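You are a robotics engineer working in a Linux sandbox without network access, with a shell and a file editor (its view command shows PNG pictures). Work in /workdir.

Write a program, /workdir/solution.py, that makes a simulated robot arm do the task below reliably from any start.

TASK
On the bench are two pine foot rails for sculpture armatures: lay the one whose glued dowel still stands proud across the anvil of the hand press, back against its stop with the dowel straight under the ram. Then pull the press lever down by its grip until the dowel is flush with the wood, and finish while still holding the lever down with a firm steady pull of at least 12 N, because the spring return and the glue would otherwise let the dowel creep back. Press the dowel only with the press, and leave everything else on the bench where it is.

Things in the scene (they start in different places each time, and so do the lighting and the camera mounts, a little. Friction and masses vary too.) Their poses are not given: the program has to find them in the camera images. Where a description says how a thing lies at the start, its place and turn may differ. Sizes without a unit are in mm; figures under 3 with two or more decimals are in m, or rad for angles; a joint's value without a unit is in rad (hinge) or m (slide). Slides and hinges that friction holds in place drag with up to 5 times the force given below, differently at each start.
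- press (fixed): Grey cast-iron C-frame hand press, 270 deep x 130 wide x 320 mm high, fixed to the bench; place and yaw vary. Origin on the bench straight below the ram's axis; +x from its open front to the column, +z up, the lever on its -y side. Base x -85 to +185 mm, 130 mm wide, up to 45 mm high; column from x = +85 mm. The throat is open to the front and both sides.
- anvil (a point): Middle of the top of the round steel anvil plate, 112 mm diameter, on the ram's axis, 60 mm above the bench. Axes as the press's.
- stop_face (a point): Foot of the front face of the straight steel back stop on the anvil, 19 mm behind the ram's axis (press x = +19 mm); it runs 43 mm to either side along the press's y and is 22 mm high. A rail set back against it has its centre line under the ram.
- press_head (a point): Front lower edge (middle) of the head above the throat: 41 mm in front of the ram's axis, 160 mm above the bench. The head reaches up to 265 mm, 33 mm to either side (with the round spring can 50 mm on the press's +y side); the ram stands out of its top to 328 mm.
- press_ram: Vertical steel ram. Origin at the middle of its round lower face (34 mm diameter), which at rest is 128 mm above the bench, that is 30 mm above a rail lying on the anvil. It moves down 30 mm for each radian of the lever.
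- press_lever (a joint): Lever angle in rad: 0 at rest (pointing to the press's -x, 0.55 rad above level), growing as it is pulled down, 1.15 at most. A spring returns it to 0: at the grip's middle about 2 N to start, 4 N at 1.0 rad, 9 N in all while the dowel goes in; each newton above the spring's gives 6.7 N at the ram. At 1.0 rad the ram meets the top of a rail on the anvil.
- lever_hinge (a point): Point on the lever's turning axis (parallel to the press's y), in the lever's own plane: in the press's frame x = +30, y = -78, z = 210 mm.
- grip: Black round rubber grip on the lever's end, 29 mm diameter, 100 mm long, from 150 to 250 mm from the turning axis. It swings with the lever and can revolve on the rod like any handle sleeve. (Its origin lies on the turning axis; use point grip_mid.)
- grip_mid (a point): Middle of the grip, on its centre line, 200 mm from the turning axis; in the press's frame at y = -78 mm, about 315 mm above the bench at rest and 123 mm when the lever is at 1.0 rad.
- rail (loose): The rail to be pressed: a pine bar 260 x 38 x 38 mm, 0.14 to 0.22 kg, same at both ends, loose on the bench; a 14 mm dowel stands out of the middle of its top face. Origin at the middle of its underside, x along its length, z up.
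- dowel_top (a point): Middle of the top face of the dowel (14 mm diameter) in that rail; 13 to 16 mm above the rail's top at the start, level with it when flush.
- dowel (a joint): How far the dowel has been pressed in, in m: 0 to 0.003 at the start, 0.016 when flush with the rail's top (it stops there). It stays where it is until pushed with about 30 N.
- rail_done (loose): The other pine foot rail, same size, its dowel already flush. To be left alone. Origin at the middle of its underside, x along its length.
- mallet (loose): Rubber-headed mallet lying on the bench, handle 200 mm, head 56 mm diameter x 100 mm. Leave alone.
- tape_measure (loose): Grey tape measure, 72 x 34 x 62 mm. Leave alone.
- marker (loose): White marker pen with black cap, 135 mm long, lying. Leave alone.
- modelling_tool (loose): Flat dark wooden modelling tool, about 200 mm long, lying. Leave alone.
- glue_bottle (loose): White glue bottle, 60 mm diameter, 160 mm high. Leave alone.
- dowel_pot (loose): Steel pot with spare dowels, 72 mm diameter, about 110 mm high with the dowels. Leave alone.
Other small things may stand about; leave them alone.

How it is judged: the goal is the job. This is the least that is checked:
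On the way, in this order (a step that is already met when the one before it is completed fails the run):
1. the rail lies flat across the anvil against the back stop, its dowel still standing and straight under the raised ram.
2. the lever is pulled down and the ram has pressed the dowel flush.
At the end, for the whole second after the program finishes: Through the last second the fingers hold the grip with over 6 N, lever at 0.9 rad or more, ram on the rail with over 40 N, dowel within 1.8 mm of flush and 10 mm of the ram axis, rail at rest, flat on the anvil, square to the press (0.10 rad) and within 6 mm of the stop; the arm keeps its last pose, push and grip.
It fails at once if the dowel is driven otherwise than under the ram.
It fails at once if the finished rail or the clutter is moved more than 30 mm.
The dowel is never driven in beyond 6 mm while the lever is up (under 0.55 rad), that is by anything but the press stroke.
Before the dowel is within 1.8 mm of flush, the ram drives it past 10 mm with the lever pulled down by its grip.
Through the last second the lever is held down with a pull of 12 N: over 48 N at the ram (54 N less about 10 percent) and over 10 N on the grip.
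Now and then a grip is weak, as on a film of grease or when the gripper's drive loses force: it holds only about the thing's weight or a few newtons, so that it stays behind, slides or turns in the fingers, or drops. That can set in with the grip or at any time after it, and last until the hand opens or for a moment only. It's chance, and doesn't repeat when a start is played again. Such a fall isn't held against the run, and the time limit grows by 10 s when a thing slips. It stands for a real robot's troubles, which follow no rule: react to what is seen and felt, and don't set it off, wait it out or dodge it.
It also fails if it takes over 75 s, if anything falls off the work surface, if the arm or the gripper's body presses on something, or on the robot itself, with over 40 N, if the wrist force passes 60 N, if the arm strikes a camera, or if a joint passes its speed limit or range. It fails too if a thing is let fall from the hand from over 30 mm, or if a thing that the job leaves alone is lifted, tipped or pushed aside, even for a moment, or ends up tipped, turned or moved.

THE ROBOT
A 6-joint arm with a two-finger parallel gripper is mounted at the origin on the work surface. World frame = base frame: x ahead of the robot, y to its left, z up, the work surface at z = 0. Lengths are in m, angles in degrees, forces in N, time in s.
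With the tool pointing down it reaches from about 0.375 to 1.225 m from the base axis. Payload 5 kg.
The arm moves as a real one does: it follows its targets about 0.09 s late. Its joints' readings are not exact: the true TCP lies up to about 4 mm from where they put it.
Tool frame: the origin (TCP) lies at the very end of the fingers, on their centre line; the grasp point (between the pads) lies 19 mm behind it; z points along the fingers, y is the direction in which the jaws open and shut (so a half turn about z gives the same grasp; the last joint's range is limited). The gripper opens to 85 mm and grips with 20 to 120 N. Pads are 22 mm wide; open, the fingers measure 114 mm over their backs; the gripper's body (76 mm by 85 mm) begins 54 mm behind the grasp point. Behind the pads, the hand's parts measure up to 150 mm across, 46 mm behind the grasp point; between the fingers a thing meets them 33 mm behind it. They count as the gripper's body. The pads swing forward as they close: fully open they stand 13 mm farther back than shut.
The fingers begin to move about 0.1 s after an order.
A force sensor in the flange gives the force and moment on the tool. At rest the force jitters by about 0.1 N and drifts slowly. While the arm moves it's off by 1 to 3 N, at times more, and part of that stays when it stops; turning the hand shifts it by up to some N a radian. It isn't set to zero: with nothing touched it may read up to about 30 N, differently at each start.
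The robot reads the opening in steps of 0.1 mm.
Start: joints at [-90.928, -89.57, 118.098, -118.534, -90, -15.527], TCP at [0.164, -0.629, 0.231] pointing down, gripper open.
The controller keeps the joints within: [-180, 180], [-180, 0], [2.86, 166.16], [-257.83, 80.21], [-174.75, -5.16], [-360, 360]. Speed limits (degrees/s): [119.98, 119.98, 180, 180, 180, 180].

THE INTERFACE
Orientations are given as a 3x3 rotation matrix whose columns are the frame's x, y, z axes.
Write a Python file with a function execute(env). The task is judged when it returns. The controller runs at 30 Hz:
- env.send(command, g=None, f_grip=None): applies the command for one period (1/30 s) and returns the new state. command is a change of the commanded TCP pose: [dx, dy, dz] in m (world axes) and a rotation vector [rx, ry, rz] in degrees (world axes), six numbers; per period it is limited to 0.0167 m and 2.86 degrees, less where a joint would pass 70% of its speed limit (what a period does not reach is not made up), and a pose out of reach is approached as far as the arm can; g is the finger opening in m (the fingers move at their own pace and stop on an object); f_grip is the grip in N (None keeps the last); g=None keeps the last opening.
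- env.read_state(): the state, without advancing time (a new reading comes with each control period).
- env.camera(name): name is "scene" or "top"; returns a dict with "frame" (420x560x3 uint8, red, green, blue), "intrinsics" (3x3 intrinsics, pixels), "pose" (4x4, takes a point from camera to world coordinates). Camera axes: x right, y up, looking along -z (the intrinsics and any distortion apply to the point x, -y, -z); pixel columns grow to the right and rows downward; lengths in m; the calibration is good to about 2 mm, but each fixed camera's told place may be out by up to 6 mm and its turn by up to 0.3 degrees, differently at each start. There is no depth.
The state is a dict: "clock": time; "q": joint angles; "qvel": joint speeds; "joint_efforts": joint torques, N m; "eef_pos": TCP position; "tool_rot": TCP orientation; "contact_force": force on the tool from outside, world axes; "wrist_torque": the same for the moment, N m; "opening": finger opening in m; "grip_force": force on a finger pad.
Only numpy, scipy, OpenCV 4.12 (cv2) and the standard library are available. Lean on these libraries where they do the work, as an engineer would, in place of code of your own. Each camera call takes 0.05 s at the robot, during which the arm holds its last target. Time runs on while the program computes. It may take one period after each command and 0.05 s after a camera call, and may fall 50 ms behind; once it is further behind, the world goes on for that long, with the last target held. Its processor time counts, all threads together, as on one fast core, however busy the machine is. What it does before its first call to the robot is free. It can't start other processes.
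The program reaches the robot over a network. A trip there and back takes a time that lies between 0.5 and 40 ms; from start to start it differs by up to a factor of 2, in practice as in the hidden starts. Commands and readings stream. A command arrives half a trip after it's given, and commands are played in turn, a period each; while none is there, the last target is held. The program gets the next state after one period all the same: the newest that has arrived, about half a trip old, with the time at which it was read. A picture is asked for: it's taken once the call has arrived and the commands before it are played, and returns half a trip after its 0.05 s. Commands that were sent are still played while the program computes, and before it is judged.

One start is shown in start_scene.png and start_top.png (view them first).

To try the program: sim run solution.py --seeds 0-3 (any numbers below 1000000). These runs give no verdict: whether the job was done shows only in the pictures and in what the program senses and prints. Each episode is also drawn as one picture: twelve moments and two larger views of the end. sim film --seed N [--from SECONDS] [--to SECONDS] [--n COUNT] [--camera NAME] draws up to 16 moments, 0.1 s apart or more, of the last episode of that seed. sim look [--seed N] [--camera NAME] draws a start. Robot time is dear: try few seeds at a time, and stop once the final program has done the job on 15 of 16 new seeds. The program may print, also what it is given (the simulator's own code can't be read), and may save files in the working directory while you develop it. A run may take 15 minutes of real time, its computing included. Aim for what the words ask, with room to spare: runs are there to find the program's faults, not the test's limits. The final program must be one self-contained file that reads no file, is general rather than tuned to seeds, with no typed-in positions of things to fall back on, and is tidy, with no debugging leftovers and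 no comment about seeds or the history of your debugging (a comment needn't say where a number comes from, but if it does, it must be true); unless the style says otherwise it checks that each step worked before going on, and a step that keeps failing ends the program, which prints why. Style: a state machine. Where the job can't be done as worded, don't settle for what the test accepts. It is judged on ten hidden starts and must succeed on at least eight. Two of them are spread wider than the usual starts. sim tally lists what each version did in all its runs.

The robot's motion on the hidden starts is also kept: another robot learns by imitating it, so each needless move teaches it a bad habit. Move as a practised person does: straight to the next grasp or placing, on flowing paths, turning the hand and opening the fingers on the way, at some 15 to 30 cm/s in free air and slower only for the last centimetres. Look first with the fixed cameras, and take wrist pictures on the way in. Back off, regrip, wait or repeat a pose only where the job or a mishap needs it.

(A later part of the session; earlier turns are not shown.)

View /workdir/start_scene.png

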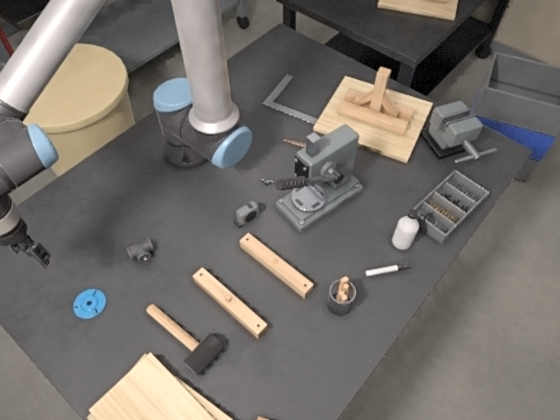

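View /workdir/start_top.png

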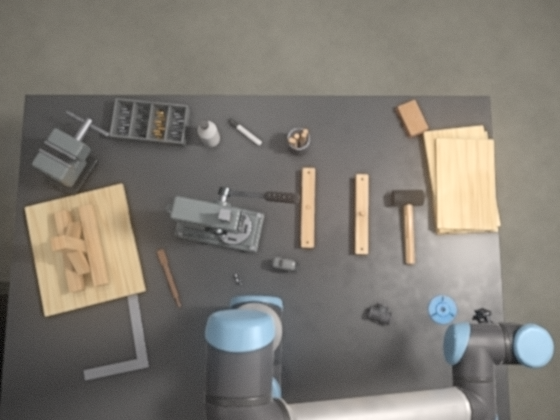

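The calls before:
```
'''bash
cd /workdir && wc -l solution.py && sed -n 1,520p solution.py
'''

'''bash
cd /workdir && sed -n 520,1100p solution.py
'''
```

```text
1113 solution.py
"""Lay the rail with the proud dowel in the hand press, pull the lever and hold it down.

The fixed cameras find the press and the rails; the stop, the anvil, the middle of the grip and the
end of the stroke are found by touch. A pose is (x, y, z, yaw, pitch), in m and rad.
"""
import itertools
from collections import Counter, deque, namedtuple

import cv2
import numpy as np
from numpy.lib.stride_tricks import sliding_window_view
from scipy.ndimage import gaussian_filter1d
from scipy.optimize import differential_evolution, least_squares
from scipy.spatial.transform import Rotation, Slerp

DT = 1 / 30
UP = np.array([0.0, 0.0, 1.0])

# Rail, in its own frame (origin at the middle of the underside).
RAIL_L, RAIL_W, HOLE_X = 0.260, 0.038, 0.115
RAIL_BOX = ((-RAIL_L / 2, -RAIL_W / 2, 0.0), (RAIL_L / 2, RAIL_W / 2, RAIL_W))
# Press, in its own frame (origin on the bench under the ram).
ANVIL_Z, ANVIL_R, STOP_HALF = 0.060, 0.056, 0.043
HINGE = np.array([0.030, -0.078, 0.210])
LEVER_SLOPE, GRIP_ARM, GRIP_D = 0.55, 0.200, 0.029
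FLUSH_ANGLES = (0.975, 1.06)    # hand's travel about the hinge that agrees with a flush dowel
PRESS_BOXES = [((-0.034, -0.031, 0.160), (0.155, 0.031, 0.263)),    # head
               ((0.085, -0.031, 0.0), (0.155, 0.031, 0.263)),       # column
               ((-0.015, -0.015, 0.128), (0.015, 0.015, 0.327)),    # ram
               ((-0.083, -0.063, 0.0), (0.183, 0.063, 0.024))]      # foot
PRESS_BULK = PRESS_BOXES + [((-0.041, -0.033, 0.160), (0.065, 0.050, 0.245)),    # head with spring can
                            ((-0.070, -0.056, 0.0), (0.170, 0.056, ANVIL_Z))]    # base with anvil
POT_R, POT_H = 0.040, 0.115
TAPE_BOX = ((-0.036, -0.017, 0.0), (0.036, 0.017, 0.062))
# Arm: the shoulder's height, the wrist's two offsets, and the TCP's distance from the wrist's centre.
SHOULDER_Z, WRIST_SIDE, WRIST_AHEAD, WRIST_BACK = 0.181, 0.174, 0.120, 0.289
FOLDED = 0.162          # with less than this from shoulder to wrist the arm is about to touch itself

OPEN = 0.056            # finger opening for letting go and for nearing the lever
SQUEEZE = 90.0
PINCH_DEPTH = 0.021     # shallow, so that the knuckles stay above the clutter beside a rail
ENTRY_Z = ANVIL_Z + 0.007    # halfway between scraping the anvil and touching the ram with the dowel
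HAND_MOMENT = 0.27      # N m that the sensor shows per m/s^2 of the hand's sideways acceleration
LIGHTEST_MOMENT = 0.18  # N m that the lightest rail adds when held by its end
MOMENT_DRIFT = 0.15     # N m/s allowed for the sensor's drift
HOLD_PULL, HOLD_EXTRA, MAX_PULL = 20.0, 10.0, 42.0
KNOCK = 10.0
MAX_TRIES = 4


class Failure(Exception):
    """The job cannot go on."""


# ---------------------------------------------------------------- geometry

def rot_z(a):
    c, s = np.cos(a), np.sin(a)
    return np.array([[c, -s, 0.0], [s, c, 0.0], [0.0, 0.0, 1.0]])


def rot_y(a):
    c, s = np.cos(a), np.sin(a)
    return np.array([[c, 0.0, s], [0.0, 1.0, 0.0], [-s, 0.0, c]])


def wrap(a, period=2 * np.pi):
    return (a + period / 2) % period - period / 2


def unit(v):
    return v / (np.linalg.norm(v, axis=-1, keepdims=True) + 1e-12)


def axes(pose):
    return rot_z(pose[3]) @ rot_y(pose[4])


def to_world(pose, pts):
    return np.asarray(pts, float) @ axes(pose).T + pose[:3]


def to_body(pose, pts):
    return (np.asarray(pts, float) - pose[:3]) @ axes(pose)


def moved(pose, shift):
    return pose + np.r_[shift, 0.0, 0.0]


def grid(xs, ys, zs):
    return np.array(list(itertools.product(xs, ys, zs)), float)


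def box_distance(pts, boxes):
    """Least signed distance from the points to any of the boxes (low corner, high corner)."""
    lo, hi = np.array(boxes).transpose(1, 0, 2)
    out = np.maximum(lo - pts[:, None], pts[:, None] - hi)
    return float((np.linalg.norm(np.maximum(out, 0), axis=-1) + np.minimum(out.max(-1), 0)).min())


def lever_axes(angle):
    """Directions along the lever and square to it (upward), in the press's frame."""
    a = LEVER_SLOPE - angle
    return np.array([-np.cos(a), 0.0, np.sin(a)]), np.array([np.sin(a), 0.0, np.cos(a)])


# ---------------------------------------------------------------- vision

def sample(img, uv):
    """Bilinear lookup of img at the pixel coordinates uv[..., 2]."""
    rows = np.asarray(uv, np.float32).reshape(-1, uv.shape[-2], 2)
    out = cv2.remap(img, rows, None, cv2.INTER_LINEAR, borderMode=cv2.BORDER_REPLICATE)
    return out.reshape(uv.shape[:-1] + img.shape[2:])


def gradient(img):
    img = cv2.GaussianBlur(img, (0, 0), 0.7)
    return cv2.merge([cv2.Sobel(img, cv2.CV_32F, 1, 0, scale=0.125),
                      cv2.Sobel(img, cv2.CV_32F, 0, 1, scale=0.125)])


class View:
    """One calibrated picture; shift corrects the camera's told place."""

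    def __init__(self, shot, shift=0.0):
        self.K = np.asarray(shot["intrinsics"], float)
        pose = np.asarray(shot["pose"], float)
        self.R, self.eye = pose[:3, :3], pose[:3, 3] + shift
        self.rgb = np.asarray(shot["frame"], np.float32)
        r, g, b = cv2.split(self.rgb)
        self.grey, self.warmth = (r + g + b) / 3, r - b

    def wood(self):
        """Mask of narrow things that are warmer in colour than what surrounds them."""
        warmth = cv2.GaussianBlur(self.warmth, (0, 0), 0.8)
        return (cv2.morphologyEx(warmth, cv2.MORPH_TOPHAT, np.ones((33, 33), np.uint8)) > 27).astype(np.uint8)

    def project(self, pts):
        p = (pts - self.eye) @ self.R
        return np.stack([self.K[0, 2] - self.K[0, 0] * p[..., 0] / p[..., 2],
                         self.K[1, 2] + self.K[1, 1] * p[..., 1] / p[..., 2]], -1)

    def on_plane(self, uv, z):
        uv = np.asarray(uv, float)
        ray = np.stack([(uv[..., 0] - self.K[0, 2]) / self.K[0, 0],
                        (self.K[1, 2] - uv[..., 1]) / self.K[1, 1],
                        -np.ones(uv.shape[:-1])], -1) @ self.R.T
        return self.eye + ray * ((z - self.eye[2]) / ray[..., 2])[..., None]

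    def edges(self, pose, pts, tangents):
        """Pixels and image normals of a body's edge points."""
        uv = self.project(to_world(pose, pts))
        t = unit(self.project(to_world(pose, pts + 1e-3 * tangents)) - uv)
        return uv, np.stack([t[:, 1], -t[:, 0]], -1)

    def paint(self, mask, pose, box, margin, value):
        """Fills the silhouette of a body's box."""
        corners = grid(*zip(np.subtract(box[0], margin), np.add(box[1], margin)))
        hull = cv2.convexHull(np.rint(self.project(to_world(pose, corners))).astype(np.int32))
        cv2.fillConvexPoly(mask, hull, value)


def segment(a, b, step=0.007, trim=0.004):
    """Points and tangents along a straight edge."""
    a, b = np.asarray(a, float), np.asarray(b, float)
    length, t = np.linalg.norm(b - a), unit(b - a)
    s = np.linspace(trim, length - trim, max(2, int(length / step)))
    return a + s[:, None] * t, np.tile(t, (len(s), 1))


def join(parts):
    return np.vstack([p for p, _ in parts]), np.vstack([t for _, t in parts])


def rectangle(x0, x1, y0, y1, z, step):
    corners = [(x0, y0, z), (x1, y0, z), (x1, y1, z), (x0, y1, z)]
    return join([segment(corners[i - 1], corners[i], step) for i in range(4)])


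def circle(radius, z, count):
    a = np.linspace(0, 2 * np.pi, count, endpoint=False)
    return (np.stack([radius * np.cos(a), radius * np.sin(a), 0 * a + z], 1),
            np.stack([-np.sin(a), np.cos(a), 0 * a], 1))


PRESS_EDGES = join([circle(ANVIL_R, ANVIL_Z, 64),
                    rectangle(-0.044, -0.034, -0.014, 0.014, ANVIL_Z, 0.005),      # the anvil's three slots
                    rectangle(-0.018, 0.010, -0.0455, -0.0355, ANVIL_Z, 0.005),
                    rectangle(-0.018, 0.010, 0.0355, 0.0455, ANVIL_Z, 0.005),
                    rectangle(-0.085, 0.185, -0.065, 0.065, 0.025, 0.010),         # foot
                    rectangle(-0.034, 0.155, -0.031, 0.031, 0.264, 0.007),         # top of the head
                    rectangle(-0.015, 0.015, -0.015, 0.015, 0.328, 0.005)])        # top of the ram


def hidden(pts, eye, boxes):
    """Which points have one of the boxes between them and the eye."""
    ray = unit(eye - pts) + 1e-9
    out = np.zeros(len(pts), bool)
    for lo, hi in boxes:
        a, b = (np.array(lo) - pts) / ray, (np.array(hi) - pts) / ray
        out |= np.maximum(a, b).min(1) > np.maximum(np.minimum(a, b).max(1), 0.0) + 0.002
    return out


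def press_outline(view, pose):
    """The edges of the press that a camera sees, with the lever at rest."""
    eye = to_body(pose, view.eye)
    along, _ = lever_axes(0.0)
    side = unit(np.cross(along, eye - HINGE))
    lever = [segment(HINGE + start * along + s * side, HINGE + end * along + s * side)
             for start, end, radius in ((0.025, 0.148, 0.008), (0.152, 0.248, GRIP_D / 2))
             for s in (-radius, radius)]
    pts, tangents = join([PRESS_EDGES] + lever)
    seen = ~hidden(pts, eye, PRESS_BOXES)
    return pts[seen], tangents[seen]


def rail_outline(view, pose):
    """Silhouette of a rail, directed so that the image normals point into the wood."""
    corners = grid(*zip(*RAIL_BOX))
    uv = view.project(to_world(pose, corners)).astype(np.float32)
    hull = cv2.convexHull(uv, clockwise=True, returnPoints=False)[:, 0]
    return join([segment(a, b, 0.008 if abs(a[0] - b[0]) > 0.1 else 0.003, 0.006)
                 for a, b in zip(corners[hull], corners[np.roll(hull, -1)])])


def far_end_outline(view, pose):
    """The part of a rail's silhouette that neither the hand nor the press's head hides."""
    pts, tangents = rail_outline(view, pose)
    far = pts[:, 0] > 0.04
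    return pts[far], tangents[far]


def tape_outline(view, pose):
    """Silhouette of the tape measure, a box with its side faces' corners rounded."""
    (x, y, z), r = TAPE_BOX[1], 0.02
    rim = circle(r, 0, 12)[0][:, [0, 2, 1]]
    corners = (grid((r - x, x - r), (-y, y), (r, z - r))[:, None] + rim).reshape(-1, 3)
    hull = cv2.convexHull(view.project(to_world(pose, corners)).astype(np.float32), returnPoints=False)[:, 0]
    return join([segment(a, b, 0.004, 0.002) for a, b in zip(corners[hull], corners[np.roll(hull, -1)])])


def fit_edges(pictures, outline, pose, spans, floor, free, signed):
    """Robust Gauss-Newton fit of an outline to the gradient peaks beside it, in (view, gradient) pairs.

    Returns the pose and the share of edge points that have a peak within a pixel."""
    pose, free = np.array(pose, float), list(free)
    for span in spans:
        s = np.arange(-span, span + 0.01, 0.25)
        found = []
        for view, grad in pictures:
            pts, tangents = outline(view, pose)
            uv, n = view.edges(pose, pts, tangents)
            g = (sample(grad, uv[:, None] + s[:, None] * n[:, None]) * n[:, None]).sum(-1)
            g = np.maximum(g, 0) if signed else np.abs(g)
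            peaks = g[:, 1:-1] * ((g[:, 1:-1] >= g[:, :-2]) & (g[:, 1:-1] > g[:, 2:]))
            k = (peaks * np.exp(-0.5 * (s[1:-1] / span) ** 2)).argmax(1)
            slopes = [((view.project(to_world(pose + 1e-4 * np.eye(5)[i], pts)) - uv) * n).sum(1) / 1e-4
                      for i in free]
            found.append(np.column_stack([peaks[np.arange(len(k)), k], s[k + 1]] + slopes))
        found = np.vstack(found)
        strength, offset, jac = found[:, 0], found[:, 1], found[:, 2:]
        step = np.zeros(len(free))
        for _ in range(4):
            w = strength ** 2 / (strength ** 2 + floor ** 2) / (1 + ((offset - jac @ step) / (0.3 * span)) ** 2)
            step = np.linalg.solve((jac.T * w) @ jac + 100 * np.eye(len(free)), (jac.T * w) @ offset)
        pose[free] += step
    return pose, float(np.mean((strength > floor) & (np.abs(offset) < 1.0)))


def fit_wood(views, pose, outline=rail_outline, free=(0, 1, 3)):
    pictures = [(view, gradient(view.warmth)) for view in views]
    return fit_edges(pictures, outline, pose, (5, 4, 3, 2, 1.5), 4.0, free, signed=True)


class OutlineSearch:
    """Edge strength of a picture in eight directions, for matching a body's outline."""
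    REACH = 16

    def __init__(self, view):
        self.view = view
        self.grad = gradient(np.log(view.grey + 20))
        gx, gy = cv2.split(self.grad)
        norm = cv2.magnitude(gx, gy) + 0.025
        maps = np.array([cv2.GaussianBlur(((gx * float(np.cos(a)) + gy * float(np.sin(a))) / norm) ** 2, (0, 0), 1)
                         for a in np.arange(8) * np.pi / 8])
        maps -= 0.7 * maps.mean(0)
        r = self.REACH
        self.windows = sliding_window_view(np.pad(maps, ((0, 0), (r, r), (r, r))), (2 * r + 1,) * 2, (1, 2))

    def best_shift(self, outline, pose, reach):
        """Best (score, pose) among shifts of up to reach pixels."""
        pts, tangents = outline(self.view, pose)
        uv, n = self.view.edges(pose, pts, tangents)
        h, w = self.view.grey.shape
        u, v = np.clip(np.rint(uv).astype(int), 0, (w - 1, h - 1)).T
        k = np.rint(np.arctan2(n[:, 1], n[:, 0]) * 8 / np.pi).astype(int) % 8
        part = slice(self.REACH - reach, self.REACH + reach + 1)
        _, best, _, at = cv2.minMaxLoc(self.windows[k, v, u, part, part].mean(0))
        middle = to_world(pose, pts.mean(0))
        there = self.view.on_plane(self.view.project(middle) + np.array(at) - reach, middle[2])
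        return best, moved(pose, there - middle)

    def refine(self, outline, pose):
        return fit_edges([(self.view, self.grad)], outline, pose, (2.5, 2, 1.5, 1.5), 0.015,
                         (0, 1, 3), signed=False)[0]


def find_press(searches, disagreement):
    """The press's pose as each camera has it, or None. Its greenish paint says where to try;
    disagreement is how far the scene camera places things from where the top camera does."""
    top = searches[0].view
    r, g, b = cv2.split(cv2.GaussianBlur(top.rgb, (0, 0), 2) + 5)
    h, w = r.shape
    ground = top.on_plane(np.dstack(np.meshgrid(np.arange(w), np.arange(h))), 0.17)
    area = (np.hypot(ground[..., 0], ground[..., 1]) < 0.95) & (ground[..., 0] > 0.2)
    tint, warmth = np.log(g) - 0.6 * np.log(r) - 0.4 * np.log(b), (r - b) / (r + b)
    neutral = np.abs(warmth - np.median(warmth[area])) < 0.07
    paint = np.clip(tint - np.median(tint[area]), -0.01, 0.04) * neutral
    blobs = (cv2.GaussianBlur(paint, (0, 0), 12) - cv2.blur(paint, (101, 101))) * area
    for _ in range(12):
        at = cv2.minMaxLoc(blobs)[3]
        cv2.circle(blobs, at, 20, -1.0, -1)
        centre = top.on_plane(at, 0.17) * (1, 1, 0)
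        guesses = [searches[0].best_shift(press_outline, np.r_[centre - 0.06 * rot_z(yaw)[:, 0], yaw, 0], 16)
                   for yaw in np.radians(np.arange(0, 360, 5))]
        pairs = []
        for _, pose in sorted(guesses, key=lambda guess: -guess[0])[:4]:
            for turn in np.radians([-3, -1.5, 0, 1.5, 3]):
                a, in_top = searches[0].best_shift(press_outline, pose + (0, 0, 0, turn, 0), 16)
                b, in_scene = searches[1].best_shift(press_outline, moved(in_top, disagreement), 2)
                pairs.append((a + b, in_top, in_scene))
        score, *poses = max(pairs, key=lambda pair: pair[0])
        if score > 0.42:
            poses = np.array([search.refine(press_outline, pose) for search, pose in zip(searches, poses)])
            if np.linalg.norm(poses[1, :3] - poses[0, :3] - disagreement) < 0.008:
                return poses
    return None


def top_face(view, pose, xs, ys):
    """Log brightness on a grid (rows xs, columns ys) in the plane of a rail's top."""
    x, y = np.meshgrid(xs, ys, indexing="ij")
    return np.log(sample(view.grey, view.project(to_world(pose, np.stack([x, y, 0 * x + RAIL_W], -1)))) + 5)


def find_hole(view, pose, end):
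    """World position of the screw hole near one end (+1 or -1) of a rail, or None."""
    cell, m = 0.0005, 16
    xs, ys = np.arange(-14 - m, 15 + m) * cell, np.arange(-10 - m, 11 + m) * cell
    face = cv2.GaussianBlur(top_face(view, pose, end * HOLE_X + xs, ys), (0, 0), 3)
    h, w = face.shape
    ring = np.rint(circle(m, 0, 8)[0][:, :2]).astype(int)
    around = np.min([face[m + i:h - m + i, m + j:w - m + j] for i, j in ring], 0)
    middle = face[m:-m, m:-m]
    spot = around - middle > 0.03
    if not spot.any():
        return None
    i, j = np.unravel_index(np.where(spot, middle, np.inf).argmin(), middle.shape)
    return to_world(pose, (end * HOLE_X + xs[m + i], ys[m + j], RAIL_W))


def align_to_holes(view, pose):
    """A rail's pose set true by its screw holes, and how many of them were seen."""
    pose = pose.copy()
    holes = {end: hole for end in (-1, 1) if (hole := find_hole(view, pose, end)) is not None}
    if len(holes) == 2:
        span = holes[1] - holes[-1]
        pose[3] += wrap(np.arctan2(span[1], span[0]) - pose[3])
    if holes:
        pose[:3] += np.mean([hole - to_world(pose, (end * HOLE_X, 0, RAIL_W)) for end, hole in holes.items()], 0)
    return pose, len(holes)


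def dowel_relief(view, pose):
    """How lopsided the shading at a rail's middle is: a flush dowel is only a faint even ring."""
    xs, ys = np.arange(-32, 33) * 0.001, np.arange(-12, 13) * 0.001
    face = top_face(view, pose, xs, ys)
    plain = np.abs(xs) > 0.02
    slope, level = np.polyfit(xs[plain], face[plain], 1)
    relief = cv2.GaussianBlur(face - xs[:, None] * slope - level, (0, 0), 2.0)[np.abs(xs) < 0.016]
    return float(np.std(relief - relief[::-1, ::-1]) / 2)


def bar_candidates(views, count):
    """Rough poses of the most rail-like bars of wood on the bench, best first."""
    cell = 0.005
    x, y = np.meshgrid(np.arange(0.15, 1.05, cell), np.arange(-0.75, 0.55, cell), indexing="ij")
    plane = np.stack([x, y, 0 * x + 0.7 * RAIL_W], -1)
    wood = np.mean([sample(v.wood().astype(np.float32), v.project(plane)) for v in views], 0)
    a, b = np.meshgrid(*[np.arange(-32, 33) * cell] * 2, indexing="ij")
    best, yaws = np.full(x.shape, -1.0, np.float32), np.zeros(x.shape)
    for yaw in np.radians(np.arange(-90, 90, 3)):
        along, across = np.abs(a * np.cos(yaw) + b * np.sin(yaw)), np.abs(b * np.cos(yaw) - a * np.sin(yaw))
        inside = (along < RAIL_L / 2) & (across < RAIL_W / 2)
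        ring = (along < RAIL_L / 2 + 0.025) & (across < RAIL_W / 2 + 0.02) & ~inside
        score = cv2.filter2D(wood, -1, (inside / inside.sum() - 0.7 * ring / ring.sum()).astype(np.float32))
        yaws[score > best] = yaw
        best = np.maximum(best, score)
    for _ in range(count):
        at = np.unravel_index(best.argmax(), best.shape)
        pose = np.array([x[at], y[at], 0.0, yaws[at], 0.0])
        yield pose
        local = np.abs(to_body(pose, plane))
        best[(local[..., 0] < RAIL_L / 2) & (local[..., 1] < RAIL_W)] = -1


def find_rails(views):
    """Up to two rails lying on the bench, each as its pose in every view."""
    rails = []
    for guess in bar_candidates(views, 10):
        rough, quality = zip(*(fit_wood([view], guess) for view in views))
        poses, holes = zip(*(align_to_holes(view, pose) for view, pose in zip(views, rough)))
        if np.mean(quality) > 0.55 and sum(holes) >= 2:
            rails.append(np.array(poses))
        if len(rails) == 2:
            break
    return rails


def find_pots(views, press, rails):
    """Places where a small bunch of wood may be the spare dowels standing in their pot."""
    places = []
    for view in views:
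        mask = view.wood()
        for rail in rails:
            view.paint(mask, rail, RAIL_BOX, 0.010, 0)
        view.paint(mask, press, PRESS_BOXES[0], 0.015, 0)
        view.paint(mask, press, PRESS_BOXES[2], 0.015, 0)
        _, _, stats, centres = cv2.connectedComponentsWithStats(cv2.dilate(mask, np.ones((3, 3), np.uint8)))
        spots = [view.on_plane(c, 0.095) for (_, _, w, h, area), c in zip(stats[1:], centres[1:])
                 if area > 80 and max(w, h) < 38]
        places.append([spot for spot in spots if np.linalg.norm(to_body(press, spot) - (-0.2, 0, 0.095)) < 0.45])
    agreed = [(a + b) / 2 for a, b in itertools.product(*places) if np.linalg.norm(a - b) < 0.04]
    return np.reshape(agreed or places[0] + places[1], (-1, 3))


def find_tape_like(searches, press, near):
    """Poses of grey things about the pose near that are shaped like the tape measure, which is tall enough
    to meet the knuckles beside a rail."""
    top = searches[0].view
    within = np.zeros(top.grey.shape, np.uint8)
    top.paint(within, near, ((-0.19, -0.28, 0.0), (0.12, 0.25, 0.0)), 0.0, 1)
    for box in PRESS_BOXES:
        top.paint(within, press, box, 0.01, 0)
    within[cv2.dilate(top.wood(), cv2.getStructuringElement(cv2.MORPH_ELLIPSE, (17, 17))) > 0] = 0
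    within[top.warmth < np.median(top.warmth) - 25] = 0    # the arm's blue caps
    light = np.log(cv2.GaussianBlur(top.grey, (0, 0), 1) + 20)
    raised = np.minimum(cv2.morphologyEx(light, cv2.MORPH_TOPHAT, np.ones((21, 21), np.uint8)), 0.3)
    blobs = cv2.GaussianBlur(raised * within, (0, 0), 4)
    options = []
    for _ in range(10):
        at = cv2.minMaxLoc(blobs)[3]
        cv2.circle(blobs, at, 12, 0.0, -1)
        spot = top.on_plane(at, 0.05) * (1, 1, 0)
        guesses = [searches[0].best_shift(tape_outline, np.r_[spot, yaw, 0], 5) for yaw in np.arange(16) * np.pi / 16]
        options += [(score + searches[1].best_shift(tape_outline, pose, 1)[0], pose)
                    for score, pose in sorted(guesses, key=lambda guess: -guess[0])[:3]]
    found = []
    for score, pose in sorted(options, key=lambda option: -option[0]):
        on_grey = sample(within, top.project(to_world(pose, grid((-0.02, 0.02), (0,), (0.05,))))).all()
        if score > 0.3 and on_grey and all(np.linalg.norm((pose - other)[:2]) > 0.08 for other in found):
            found.append(searches[0].refine(tape_outline, pose))
    return found


def find_loose_rail(views, other_wood, near):
    """Pose of a rail that may lie or lean anywhere about the pose near; None unless it is seen top up."""
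    masks = [cv2.GaussianBlur((view.wood() > other).astype(np.float32), (0, 0), 1.5)
             for view, other in zip(views, other_wood)]
    inside = grid(np.linspace(-0.122, 0.122, 13), (-0.011, 0.011), (0.010, 0.030))
    beyond = grid((-0.16, 0.16), (-0.011, 0.011), (0.010, 0.030))
    probes = np.vstack([inside, beyond])
    weights = np.r_[np.full(len(inside), -1 / len(inside)), np.full(len(beyond), 0.2 / len(beyond))]

    def misfit(poses):
        turns = Rotation.from_euler("ZY", poses[3:].T).as_matrix()
        pts = probes @ turns.transpose(0, 2, 1) + poses[:3].T[:, None]
        return sum(sample(mask, view.project(pts)) for view, mask in zip(views, masks)) @ weights

    bounds = [(near[0] - 0.12, near[0] + 0.12), (near[1] - 0.15, near[1] + 0.15), (0.0, 0.07),
              (near[3] - 0.9, near[3] + 0.9), (-0.45, 0.45)]
    rough = differential_evolution(misfit, bounds, popsize=40, maxiter=80, tol=0.005, seed=0, polish=False,
                                   vectorized=True, updating="deferred").x
    outline_pose, quality = fit_wood(views, rough, free=range(5))
    holes = [(view, (end * HOLE_X, 0, RAIL_W), view.project(hole)) for view in views for end in (-1, 1)
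             if (hole := find_hole(view, outline_pose, end)) is not None]
    if quality < 0.4 or len(holes) < 2:
        return None

    def pixel_errors(pose):
        return np.concatenate([view.project(to_world(pose, point)) - uv for view, point, uv in holes]
                              + [(pose - outline_pose) * (30, 30, 30, 6, 6)])

    pose = least_squares(pixel_errors, outline_pose, loss="soft_l1").x
    for level in (0.0, ANVIL_Z):
        if abs(pose[2] - level) < 0.008 and abs(pose[4]) < 0.05:
            x, y, yaw = least_squares(lambda p: pixel_errors(np.r_[p[:2], level, p[2], 0.0]), pose[[0, 1, 3]]).x
            return np.array([x, y, level, yaw, 0.0])
    return pose


# ---------------------------------------------------------------- planning

class Grasp(namedtuple("Grasp", "offset tilt opening")):
    """A pinch across a rail, offset from its middle toward its -x end, the hand leaning that way by tilt."""

    def hand(self, rail):
        """TCP position and orientation for a rail's pose."""
        c, s = np.cos(self.tilt), np.sin(self.tilt)
        turn = np.array([[c, 0, s], [0, -1, 0], [s, 0, -c]])
        return (to_world(rail, (-self.offset, 0, RAIL_W - PINCH_DEPTH)), Rotation.from_matrix(axes(rail) @ turn))

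    def rail(self, pos, rot):
        """The pose of a rail that is held like this by a hand at pos, rot."""
        along = rot.apply((np.cos(self.tilt), 0, np.sin(self.tilt)))
        pose = np.r_[0, 0, 0, np.arctan2(along[1], along[0]), -np.arcsin(along[2])]
        return moved(pose, pos - self.hand(pose)[0])
```

```text


RAIL_OPENINGS = (0.066, 0.061, 0.056)
# Grasps that keep the hand clear of the press's head with the rail on the anvil, the best first.
PLACING_GRASPS = [Grasp(offset, np.radians(tilt), opening)
                  for offset, tilt in ((0.100, 8), (0.105, 4), (0.090, 14), (0.110, 8), (0.100, 18), (0.080, 22),
                                       (0.105, 28), (0.108, 1)) for opening in RAIL_OPENINGS]
# Grasps that only serve to bring a rail out of a tight place.
FETCHING_GRASPS = [Grasp(offset, 0.0, opening)
                   for offset in (0.0, 0.03, -0.03, 0.06, -0.06, -0.09, 0.11, -0.11) for opening in RAIL_OPENINGS]


def hand_points(opening):
    """Points on the fingers, the knuckles, the gripper's body and the wrist, in the tool's frame."""
    fingers = [grid((-thick, 0, thick), (-opening / 2 - out, opening / 2 + out), (-back,))
               for back, out, thick in ((0.004, 0.0, 0.011), (0.004, 0.015, 0.011), (0.020, 0.015, 0.011),
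                                        (0.035, 0.019, 0.014), (0.043, 0.027, 0.018), (0.055, 0.033, 0.018),
                                        (0.090, 0.033, 0.018))]
    return np.vstack(fingers + [circle(0.042 if back < 0.17 else 0.050, -back, 8)[0]
                                for back in np.arange(0.08, 0.36, 0.03)])


RAIL_POINTS = grid(np.linspace(-RAIL_L / 2, RAIL_L / 2, 14), (-RAIL_W / 2, RAIL_W / 2), (0.0,))


def fold_room(pos, rot):
    """How much further the elbow could draw the wrist in toward the shoulder."""
    pointing = rot.apply(UP)
    wrist = pos - WRIST_BACK * pointing
    radius = np.hypot(*wrist[:2])
    side = rot_z(np.arctan2(wrist[1], wrist[0]) - np.arcsin(min(WRIST_SIDE / radius, 1.0)))[:, 1]
    forearm_end = wrist - WRIST_SIDE * side - WRIST_AHEAD * unit(np.cross(pointing, side))
    return min(np.linalg.norm(forearm_end - SHOULDER_Z * UP) - FOLDED, radius - WRIST_SIDE - 0.05)


class Bench:
    """Where the things stand that must not be touched, and the moves that keep clear of them."""

    def __init__(self, press, done_rail, rail, searches):
        views = [search.view for search in searches]
        self.press, self.done_rail = press, done_rail
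        self.pots = find_pots(views, press, (done_rail, rail))
        self.other_wood = [cv2.dilate(view.wood(), np.ones((3, 3), np.uint8)) for view in views]
        for view, mask in zip(views, self.other_wood):
            view.paint(mask, rail, RAIL_BOX, 0.012, 0)
        self.top = views[0]
        self.clutter = (np.linalg.norm(searches[0].grad, axis=-1) > 0.05).astype(np.uint8)
        self.top.paint(self.clutter, rail, RAIL_BOX, 0.025, 0)
        lever = np.r_[to_world(press, HINGE), press[3], LEVER_SLOPE]
        self.top.paint(self.clutter, lever, ((-0.25, 0, 0), (0, 0, 0)), 0.022, 0)
        self.solids = [(done_rail, [RAIL_BOX]), (press, PRESS_BULK)]
        self.solids += [(pose, [TAPE_BOX]) for pose in find_tape_like(searches, press, self.at_press(-0.14, 0.17, 0))]

    def at_press(self, x, y, z):
        """Pose of a level rail lying across the press, at a place given in the press's frame."""
        return np.r_[to_world(self.press, (x, y, z)), wrap(self.press[3] - np.pi / 2), 0.0]

    def facing_press(self, rail):
        """The same rail with its +x end the one that goes to the lever's side."""
        yaw = self.at_press(0, 0, 0)[3]
        flipped = abs(wrap(rail[3] - yaw)) > np.pi / 2
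        return np.r_[rail[:3], yaw + wrap(rail[3] - yaw, np.pi), -rail[4] if flipped else rail[4]]

    def lever_gap(self, pts):
        along, _ = lever_axes(0.0)
        local = to_body(self.press, pts) - HINGE
        nearest = np.clip(local @ along, 0, 0.25)[:, None] * along
        return np.linalg.norm(local - nearest, axis=1).min() - GRIP_D / 2

    def pot_gap(self, pts):
        sideways = np.linalg.norm(pts[:, None, :2] - self.pots[:, :2], axis=-1) - POT_R
        return np.maximum(sideways, pts[:, None, 2] - POT_H).min(initial=1.0)

    def gap(self, pts):
        return min(self.lever_gap(pts), self.pot_gap(pts),
                   *(box_distance(to_body(pose, pts), boxes) for pose, boxes in self.solids))

    def room(self, rail, grasp):
        """Least room that the open hand and the folded arm have for a grasp."""
        pos, rot = grasp.hand(rail)
        return min(self.gap(pos + rot.apply(hand_points(grasp.opening))), (grasp.opening - RAIL_W) / 2,
                   fold_room(pos, rot), fold_room(*grasp.hand(self.at_press(0, 0, ANVIL_Z))))

    def choose_grasp(self, rail, grasps, least):
        """The first grasp with ample room, else the roomiest; None if that has less than least."""
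        rooms = []
        for grasp in grasps:
            rooms.append(self.room(rail, grasp))
            if rooms[-1] > (0.0135 if grasp.opening == RAIL_OPENINGS[0] else 0.011):
                return grasp
        return grasps[int(np.argmax(rooms))] if max(rooms) > least else None

    def can_lay(self, rail, grasp):
        """Whether the bench is bare there, with room for the hand to open."""
        footprint = np.zeros_like(self.clutter)
        self.top.paint(footprint, rail, RAIL_BOX, 0.005, 1)
        self.top.paint(footprint, rail, ((-grasp.offset - 0.015, -0.05, 0), (0.015 - grasp.offset, 0.05, 0.05)), 0, 1)
        return (np.count_nonzero(footprint & self.clutter) < 8 and self.gap(to_world(rail, RAIL_POINTS)) > 0.010
                and self.room(rail, grasp) > 0.004)

    def resting_place(self, rail, route, grasp):
        """A free place near a rail that is being carried, if possible not across the finished one."""
        def effort(place):
            crossing = to_body(self.done_rail, place[:3])[1] * to_body(self.done_rail, rail[:3])[1] < 0
            return np.linalg.norm(place[:2] - rail[:2]) + 0.3 * crossing

        passes = [rail] + [p for a, b in zip(route[:-1], route[1:]) for p in np.linspace(a, b, 8)]
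        places = [np.r_[p[:2], 0.0, p[3], 0.0] for p in passes]
        nearer = [p for p in sorted(places, key=effort) if effort(p) < effort(route[0]) - 0.005]
        return next((p for p in nearer if self.can_lay(p, grasp)), route[0])

    def fetch_route(self, rail, home, grasp):
        """Legs that bring a rail to a free place by its first one, where its end can be gripped; or None."""
        for shift in sorted(grid((0, 0.025, 0.05, 0.075, 0.1), (0, -0.03, 0.03), (0,)), key=np.linalg.norm):
            place = moved(home, axes(home) @ shift)
            if (not shift.any() or self.can_lay(place, grasp)) and self.choose_grasp(place, PLACING_GRASPS, 0.008):
                return [(np.r_[rail[:2], 0.075, rail[3], 0.0], 0.16), (moved(place, 0.075 * UP), 0.25),
                        (moved(place, 0.004 * UP), 0.10)]
        return None

    def plan_pick(self, rail, home):
        """The grasp and the route: to the press if there is room for that grasp, else out of the tight place."""
        grasp = self.choose_grasp(rail, PLACING_GRASPS, 0.006)
        if grasp is None:
            fetch = self.choose_grasp(rail, FETCHING_GRASPS, 0.004)
            route = fetch and self.fetch_route(rail, home, fetch)
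            if route:
                return fetch, route
            grasp = self.choose_grasp(rail, PLACING_GRASPS, 0.001)
        if grasp is None:
            raise Failure("there is no room for the fingers anywhere along the rail")
        return grasp, self.carry_route(rail, grasp)

    def carry_route(self, rail, grasp):
        """(rail pose, speed) legs to just before the stop: short, and low unless the pot is in the way."""
        x, y, z = to_body(self.press, rail[:3])
        throat = (self.at_press(-0.014, 0, ENTRY_Z), 0.05)
        if x > -0.09 and z > ANVIL_Z - 0.01:
            return [(np.r_[rail[:2], ENTRY_Z, rail[3], 0.0], 0.04), throat]
        turn = rail[3] - throat[0][3]
        best = (np.inf, None)
        for height, early, late in itertools.product((0.085, 0.135), (0, 0.03, 0.06, 0.10), (0, 0.025, 0.05)):
            route = [(np.r_[rail[:2], max(height, z + 0.03), rail[3], 0.0], 0.16)]
            if x < -0.16:
                midway = self.at_press((x - 0.11) / 2, y / 2 + early, height) + (0, 0, 0, turn / 2, 0)
                route.append((midway, 0.25))
            route += [(self.at_press(-0.11, late, height), 0.25),
                      (self.at_press(-0.04, late / 2, ENTRY_Z), 0.14), throat]
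            cost = 2 * height + 0.2 * (early + late)
            for (a, _), (b, _) in zip(route[:-1], route[1:]):
                cost += np.linalg.norm(b[:3] - a[:3])
            if cost < best[0]:
                best = min(best, (cost + self.crowding(route, grasp), route), key=lambda option: option[0])
        return best[1]

    def crowding(self, route, grasp):
        """Penalty for the closest pass of the rail by the pot, the hand by the lever, the wrist by the base."""
        poses = np.vstack([np.linspace(a, b, 6) for (a, _), (b, _) in zip(route[:-2], route[1:-1])])
        pos, rot = grasp.hand(np.zeros(5))
        body = np.vstack([RAIL_POINTS, pos + rot.apply(hand_points(RAIL_W))])
        pts = np.array([to_world(pose, body) for pose in poses])
        short = (0.025 - self.pot_gap(pts[:, :len(RAIL_POINTS)].reshape(-1, 3)),
                 0.025 - self.lever_gap(pts.reshape(-1, 3)),
                 0.015 - min(fold_room(*grasp.hand(pose)) for pose in poses[::3]))
        return 15 * np.maximum(short, 0).sum()

    def on_lever(self, angle, above=0.0):
        """TCP position and orientation for holding the grip from above, the jaws along the hinge."""
        along, normal = lever_axes(angle)
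        side = np.array([0.0, 1.0, 0.0])
        turn = axes(self.press) @ np.column_stack([np.cross(normal, side), side, -normal])
        return (to_world(self.press, HINGE + GRIP_ARM * along + (above - 0.017) * normal),
                Rotation.from_matrix(turn))


# ---------------------------------------------------------------- arm

class Arm:
    """Keeps the commanded TCP pose and the recent readings."""

    def __init__(self, env):
        self.env = env
        self.states = deque([env.read_state()] * 5, maxlen=5)
        self.pos = self.read("eef_pos")
        self.rot = Rotation.from_matrix(self.read("tool_rot"))
        self.opening, self.squeeze = None, SQUEEZE
        self.idle_force = self.read("contact_force")    # what the sensor shows with nothing touched
        self.knocked, self.legs_left = False, []

    def read(self, key, ago=0, count=1):
        """Mean of count readings, the newest of them ago periods old."""
        return np.mean([self.states[-1 - ago - i][key] for i in range(count)], 0)

    def step(self, pos=None, rot=None):
        move = np.zeros(3) if pos is None else pos - self.pos
        turn = np.zeros(3) if rot is None else (rot * self.rot.inv()).as_rotvec(degrees=True)
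        move *= 0.015 / max(np.linalg.norm(move), 0.015)
        turn *= 2.7 / max(np.linalg.norm(turn), 2.7)
        self.pos, self.rot = self.pos + move, Rotation.from_rotvec(turn, degrees=True) * self.rot
        self.states.append(self.env.send(np.r_[move, turn], self.opening, self.squeeze))
        size = np.linalg.norm(self.push())
        self.idle_force = self.idle_force + unit(self.push()) * (min(0.15 * size, 0.3) if size < 5.0 else 0.02)

    def wait(self, seconds, until=lambda: False):
        for _ in range(round(seconds / DT)):
            self.step()
            if until():
                return True
        return False

    def push(self):
        """The force from outside, free of the sensor's drifting offset."""
        return self.read("contact_force") - self.idle_force

    def follow(self, legs, alarm=None, flow=False):
        """Moves through (position, orientation, speed) legs with the corners rounded.

        Returns False if the alarm or a knock cut it short. With flow it hands over while still moving."""
        blend = 0.1
        times, places, turns = [0.0], [self.pos], [self.rot]
        for pos, rot, speed in legs:
            times.append(times[-1] + max(np.linalg.norm(pos - places[-1]) / speed,
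                                         (rot * turns[-1].inv()).magnitude() / 1.25, DT))
            places.append(pos)
            turns.append(rot)
        t = np.clip(np.arange(-2 * blend, times[-1] + 2 * blend + 2 * DT, DT), 0, times[-1])
        path = np.column_stack([np.interp(t, times, c) for c in np.transpose(places)]
                               + [(Slerp(times, Rotation.concatenate(turns))(t) * self.rot.inv()).as_rotvec()])
        path = gaussian_filter1d(path, blend / DT, axis=0, mode="nearest", truncate=2.0)[:-6 if flow else None]
        self.knocked = False
        lightest = np.linalg.norm(self.push())
        for now, pos, rot in zip(t, path[:, :3], Rotation.from_rotvec(path[:, 3:]) * self.rot):
            self.step(pos, rot)
            self.legs_left = legs[np.searchsorted(times[1:], now):]
            force = np.linalg.norm(self.push())
            lightest = min(lightest, force)
            if force > lightest + KNOCK:
                self.knocked = True
                self.step(self.read("eef_pos") + 0.001 * unit(self.push()))    # the target runs ahead of the hand
                return False
            if alarm and alarm():
                return False
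        return True

    def touch(self, direction, speeds, travel, force=3.5):
        """Creeps until something resists and rests there. The speed falls from speeds[0] to speeds[1]
        over the first third of the travel. Returns False if nothing was met."""
        gone = 0.0
        while gone < travel:
            stride = np.interp(gone, (0, travel / 3), speeds) * DT
            gone += stride
            self.step(self.pos + stride * direction)
            if -self.push() @ direction > force:
                self.step(self.pos - ((self.pos - self.read("eef_pos")) @ direction + 0.0003) * direction)
                return True
        return False

    def open(self):
        self.opening = OPEN
        self.wait(0.8, lambda: self.read("opening") > OPEN - 0.010)
        self.squeeze = SQUEEZE

    def close_on(self, width):
        """Closes gently enough not to knock a loose thing about. True once it is held."""
        for _ in range(round(1.2 / DT)):
            self.opening = self.opening - 0.08 * DT if self.opening > width - 0.004 else 0.0
            self.step()
            if self.holds(width):
                self.opening = 0.0
                return True
        return False

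    def holds(self, width):
        return -0.005 < self.read("opening") - width < 0.002 and self.read("grip_force") > 0.75 * SQUEEZE

    def hanging_moment(self):
        """Moment about the jaws' axis, less the hand's inertia: a rail held near one end adds to it."""
        a, b, c = (self.read("eef_pos", i, 3) for i in range(3))
        turn = self.read("tool_rot", 1)
        return -(self.read("wrist_torque", 1, 3) @ turn[:, 1]
                 + HAND_MOMENT * (a - 2 * b + c) @ turn[:, 0] / DT ** 2)


# ---------------------------------------------------------------- the job

class Job:
    """The state machine. Each state is a method that returns the next one, or None when the job is done."""

    def __init__(self, env):
        self.env, self.arm = env, Arm(env)
        self.troubles = Counter()
        self.camera_shift = {"top": 0.0, "scene": 0.0}
        self.bench = None
        self.rail = self.home = None      # where the rail lies now, and where it lay at first
        self.grasp = self.route = None
        self.empty_moment = 0.0
        self.touch_shift = np.zeros(3)    # from where the cameras put the stop to where the arm felt it
        self.lever_shift = np.zeros(3)    # the same for the lever
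        self.lever_angle = self.dowel_drag = 0.0
        self.tare = np.zeros(3)

    def run(self):
        state = self.survey
        while state:
            state = state()

    def trouble(self, step, why, remedy):
        self.troubles[step] += 1
        if self.troubles[step] >= MAX_TRIES:
            raise Failure(f"{step} failed {MAX_TRIES} times, the last time because {why}")
        print(f"{step}: {why}; trying again")
        return remedy

    def view(self, name):
        return View(self.env.camera(name), self.camera_shift[name])

    def far_end_error(self, expected):
        """How far the rail's far end is from the expected pose, in the rail's frame; None if not seen."""
        for name in ("scene", "top"):
            view = self.view(name)
            pose, quality = fit_wood([view], expected, far_end_outline, free=(0, 1))
            if quality > 0.55:
                hole = find_hole(view, pose, 1)
                if hole is not None:
                    pose = moved(pose, hole - to_world(pose, (HOLE_X, 0, RAIL_W)))
                return to_body(expected, pose[:3])
        return None

    def held_rail(self):
        return self.grasp.rail(self.arm.pos, self.arm.rot)

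    # -- looking

    def survey(self):
        names = list(self.camera_shift)
        views = [self.view(name) for name in names]
        rails = find_rails(views)
        if len(rails) < 2:
            return self.trouble("survey", "the two rails were not both found", self.survey)
        searches = [OutlineSearch(view) for view in views]
        presses = find_press(searches, np.mean([rail[1, :3] - rail[0, :3] for rail in rails], 0))
        if presses is None:
            return self.trouble("survey", "the press was not found", self.survey)
        relief = [dowel_relief(views[1], rail[1]) for rail in rails]
        if max(relief) < 1.4 * min(relief):
            return self.trouble("survey", "the proud dowel cannot be told from the flush one", self.survey)
        press = presses.mean(0)
        done, proud = (rails[i].mean(0) for i in np.argsort(relief))
        for name, view, seen in zip(names, views, presses):
            self.camera_shift[name] = press[:3] - seen[:3]
            view.eye = view.eye + self.camera_shift[name]
        self.bench = Bench(press, done, proud, searches)
        self.rail = self.home = self.bench.facing_press(proud)
        return self.grasp_rail

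    def find_rail_again(self):
        views = [self.view(name) for name in self.camera_shift]
        pose = find_loose_rail(views, self.bench.other_wood, self.rail)
        if pose is None:
            return self.trouble("finding the rail", "it is not seen lying dowel up", self.find_rail_again)
        self.rail = self.bench.facing_press(pose)
        return self.grasp_rail

    # -- the rail

    def grasp_rail(self):
        arm = self.arm
        self.grasp, self.route = self.bench.plan_pick(self.rail, self.home)
        pos, rot = self.grasp.hand(self.rail)
        pos, back = pos + self.touch_shift, rot.apply(-UP)
        legs = [(pos + 0.10 * back, rot, 0.30), (pos + 0.04 * back, rot, 0.18), (pos, rot, 0.06)]
        if np.linalg.norm(pos - arm.pos) > 0.03:
            arm.opening = self.grasp.opening
        else:
            legs = legs[-1:]
        if not arm.follow(legs):
            return self.trouble("grasping the rail", "the hand touched something", self.let_go)
        self.empty_moment = arm.hanging_moment()
        if not arm.close_on(RAIL_W):
            return self.trouble("grasping the rail", "the fingers have no firm hold", self.regrip_rail)
        return self.carry_rail

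    def carry_rail(self):
        """Follows the route, watching the grip and the moment of the rail's overhanging weight."""
        arm = self.arm
        placing = self.grasp in PLACING_GRASPS
        lifted_z = arm.pos[2] + 0.012
        expected = None

        def slipped():
            nonlocal expected
            if not arm.holds(RAIL_W):
                return True
            if not placing or (expected is None and arm.read("eef_pos")[2] < lifted_z):
                return False
            moment = arm.hanging_moment() - self.empty_moment
            expected = max(moment, LIGHTEST_MOMENT if expected is None else expected - MOMENT_DRIFT * DT)
            return moment < expected - 0.09

        if not arm.follow([(*self.grasp.hand(pose), speed) for pose, speed in self.route], slipped, flow=True):
            why = "it touched something" if arm.knocked else "it shifted in the fingers"
            return self.trouble("carrying the rail", why, self.set_down)
        if placing:
            return self.seat_rail
        arm.touch(-UP, (0.025, 0.014), 0.010)
        self.rail = self.route[-1][0] * (1, 1, 0, 1, 1)
        return self.regrip_rail

    def seat_rail(self):
        """Back against the stop, then down onto the anvil."""
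        arm = self.arm
        met = arm.touch(axes(self.bench.press)[:, 0], (0.028, 0.014), 0.028)
        if not met or to_body(self.bench.press, self.held_rail()[:3])[0] < -0.011:
            return self.trouble("seating the rail", "the stop was not felt where it should be", self.set_down)
        if not arm.touch(-UP, (0.025, 0.014), 0.014):
            self.rail = self.bench.at_press(0, 0, ANVIL_Z)
            return self.trouble("seating the rail", "the anvil was not felt", self.regrip_rail)
        return self.square_rail

    def square_rail(self):
        """The rail may sit askew in the fingers and touch only one end of the stop: turns it about that
        end, and slides it lengthwise under the ram."""
        arm = self.arm
        self.rail = self.bench.at_press(0, 0, ANVIL_Z)
        error = self.far_end_error(self.rail)
        if error is not None and (abs(error[0]) > 0.004 or abs(error[1]) > 0.003):
            pivot_x = np.sign(error[1]) * STOP_HALF
            pivot = to_world(self.rail, (pivot_x, RAIL_W / 2, 0))
            turn = Rotation.from_rotvec(np.clip(-error[1] / (HOLE_X - pivot_x), -0.06, 0.12) * UP)
            slide = -np.clip(error[0], -0.015, 0.015) * axes(self.rail)[:, 0]
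            arm.follow([(pivot + turn.apply(arm.pos - pivot) + slide, turn * arm.rot, 0.04)])
        inward = axes(self.bench.press)[:, 0]
        self.touch_shift = ((arm.pos - self.grasp.hand(self.rail)[0]) @ inward) * inward
        return self.release_rail

    def release_rail(self):
        self.arm.open()
        error = self.far_end_error(self.rail)
        if error is None or abs(error[0]) > 0.0065 or abs(error[1]) > 0.0065:
            return self.trouble("seating the rail", "it is not seen to lie right", self.regrip_rail)
        self.lever_shift = self.touch_shift
        return self.reach_lever

    def set_down(self):
        """Lowers the rail, while it is still between the fingers, onto the anvil or the nearest free place."""
        arm, bench = self.arm, self.bench

        def gone():
            return not -0.005 < arm.read("opening") - RAIL_W < 0.005

        arm.wait(0.15, gone)
        rail = self.held_rail()
        if to_body(bench.press, rail[:3])[0] > -0.045:
            place = np.r_[rail[:2], ANVIL_Z, rail[3], 0.0]
        else:
            place = bench.resting_place(rail, [self.rail] + [pose for pose, _ in self.route], self.grasp)
        across = (*self.grasp.hand(np.r_[place[:2], rail[2], place[3], 0.0]), 0.15)
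        down = (*self.grasp.hand(moved(place, min(0.004, rail[2] - place[2]) * UP)), 0.045)
        landed = not gone() and (np.linalg.norm(place[:2] - rail[:2]) < 0.005 or arm.follow([across], gone, flow=True))
        arm.squeeze = SQUEEZE / 2    # lets a drooping rail level itself as it lands
        if not (landed and arm.follow([down], gone, flow=True)):
            self.rail = self.held_rail()
            return self.let_go
        arm.touch(-UP, (0.025, 0.014), self.held_rail()[2] - place[2] + 0.001, force=6.0)
        self.rail = place
        return self.regrip_rail

    def regrip_rail(self):
        """Opens, and grips afresh on the spot if the rail is seen to lie between the fingers."""
        self.arm.open()
        error = self.far_end_error(self.rail)
        if error is None or abs(error[0]) > 0.015 or abs(error[1]) > 0.012:
            return self.let_go
        self.rail = moved(self.rail, error[0] * axes(self.rail)[:, 0])
        return self.grasp_rail

    def let_go(self):
        """Opens and takes the arm out of the cameras' way."""
        arm = self.arm
        arm.open()
        above = arm.pos + arm.rot.apply(-0.12 * UP)
        if not arm.follow([(above, arm.rot, 0.18), (above - 0.18 * axes(self.bench.press)[:, 0], arm.rot, 0.30)]):
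            return self.trouble("withdrawing", "the hand touched something", self.let_go)
        return self.find_rail_again

    # -- the lever

    def lever_pose(self, angle, above=0.0):
        pos, rot = self.bench.on_lever(angle, above)
        return pos + self.lever_shift, rot

    def reach_lever(self):
        """Up off the rail, round the front of the head and down over the grip."""
        arm, press = self.arm, self.bench.press
        pos, rot = self.lever_pose(0.0)
        turning = Slerp((0, 1), Rotation.concatenate([arm.rot, rot]))
        legs = [(arm.pos + arm.rot.apply(-0.04 * UP), arm.rot, 0.18),
                (to_world(press, (-0.085, 0.105, 0.22)), turning(0.2), 0.30),
                (to_world(press, (-0.115, 0.005, 0.355)), turning(0.9), 0.30),
                (*self.lever_pose(0.0, 0.065), 0.25), (pos, rot, 0.12)]
        while not arm.follow(legs):
            self.trouble("reaching the lever", "the hand touched something", None)
            legs = arm.legs_left
        return self.grip_lever

    def grip_lever(self):
        """Closes slowly; the opening at the first finger's touch tells how far off centre the hand is."""
        arm = self.arm
        side = axes(self.bench.press)[:, 1]
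        self.tare = arm.read("contact_force", count=3)
        off_centre = None
        for _ in range(round(2.0 / DT)):
            sideways = (arm.read("contact_force") - self.tare) @ side
            if off_centre is None and abs(sideways) > 2.5:
                off_centre = np.sign(sideways) * max(arm.read("opening") - GRIP_D, 0.0) / 2
            if off_centre:
                stride = np.clip(off_centre, -0.04 * DT, 0.04 * DT)
                off_centre -= stride
                self.lever_shift = self.lever_shift + stride * side
            closing = 0.08 if arm.opening > GRIP_D + 0.021 else 0.03
            arm.opening = arm.opening - closing * DT if arm.opening > GRIP_D + 0.001 else 0.0
            arm.step(*self.lever_pose(0.0))
            if arm.holds(GRIP_D):
                self.lever_angle = 0.0
                return self.pull_lever
        return self.trouble("gripping the lever", "the fingers have no firm hold", self.regrip_lever)

    def swing(self, speed):
        """One period along the lever's arc, giving way to sideways and lengthwise forces.

        Returns the pull on the grip and the angle that the hand has reached."""
        arm = self.arm
        normal = axes(self.bench.press) @ lever_axes(self.lever_angle)[1]
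        force = arm.read("contact_force") - self.tare
        self.lever_shift = self.lever_shift + 0.0003 * DT * (force - (force @ normal) * normal)
        self.lever_angle += speed * DT
        arm.step(*self.lever_pose(self.lever_angle))
        return ((arm.read("contact_force") - self.tare) @ normal,
                self.lever_angle - (arm.read("eef_pos") - arm.pos) @ normal / GRIP_ARM)

    def pull_lever(self):
        """Down until the pull rises above the dowel's drag: the ram has met the rail."""
        speed, drags = 0.0, []
        while True:
            speed = min(speed + 3.0 * DT, np.interp(self.lever_angle, (0.4, 0.6, 0.88, 0.985), (0.8, 0.55, 0.5, 0.07)))
            pull, angle = self.swing(speed)
            if 0.7 < angle < 0.92:
                drags.append(pull)
                self.dowel_drag = max(self.dowel_drag, np.median(drags))
            if not self.arm.holds(GRIP_D) or angle > FLUSH_ANGLES[1]:
                return self.trouble("pulling the lever", "the grip slipped in the fingers", self.regrip_lever)
            if pull > MAX_PULL or (angle > 0.94 and pull > self.dowel_drag + 5.0):
                self.lever_angle = angle + 0.005
                if angle > 0.94:
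                    return self.hold_lever
                return self.trouble("pulling the lever", "it jammed", self.regrip_lever)

    def hold_lever(self):
        """Brings the pull to well above both the asked 12 N and the dowel's drag, and sees it stay there."""
        target = min(max(HOLD_PULL, self.dowel_drag + HOLD_EXTRA), MAX_PULL - 4)
        speed, steady = 0.0, 0
        for _ in range(round(4.0 / DT)):
            pull, angle = self.swing(speed)
            if not self.arm.holds(GRIP_D) or angle > FLUSH_ANGLES[1]:
                return self.trouble("holding the lever", "the grip slipped in the fingers", self.regrip_lever)
            if angle < FLUSH_ANGLES[0]:
                target = min(target + 15 * DT, MAX_PULL - 4)
            speed = 0.0015 * (target - pull)
            steady = steady + 1 if abs(target - pull) < 2.0 and angle >= FLUSH_ANGLES[0] else 0
            if steady * DT >= 0.4:
                print(f"Dowel flush: lever held at {angle:.2f} rad with {pull:.0f} N")
                return None
        return self.trouble("holding the lever", "it does not settle on a flush dowel", self.regrip_lever)

    def regrip_lever(self):
        """Lets the lever rise to its rest under the hand, then opens for a fresh grip."""
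        speed = 0.0
        while self.lever_angle > 0.0:
            speed = min(speed + 3.0 * DT, np.interp(self.lever_angle, (0.15, 0.35), (0.25, 0.8)))
            if self.lever_angle < 0.25:
                self.arm.opening = OPEN
```

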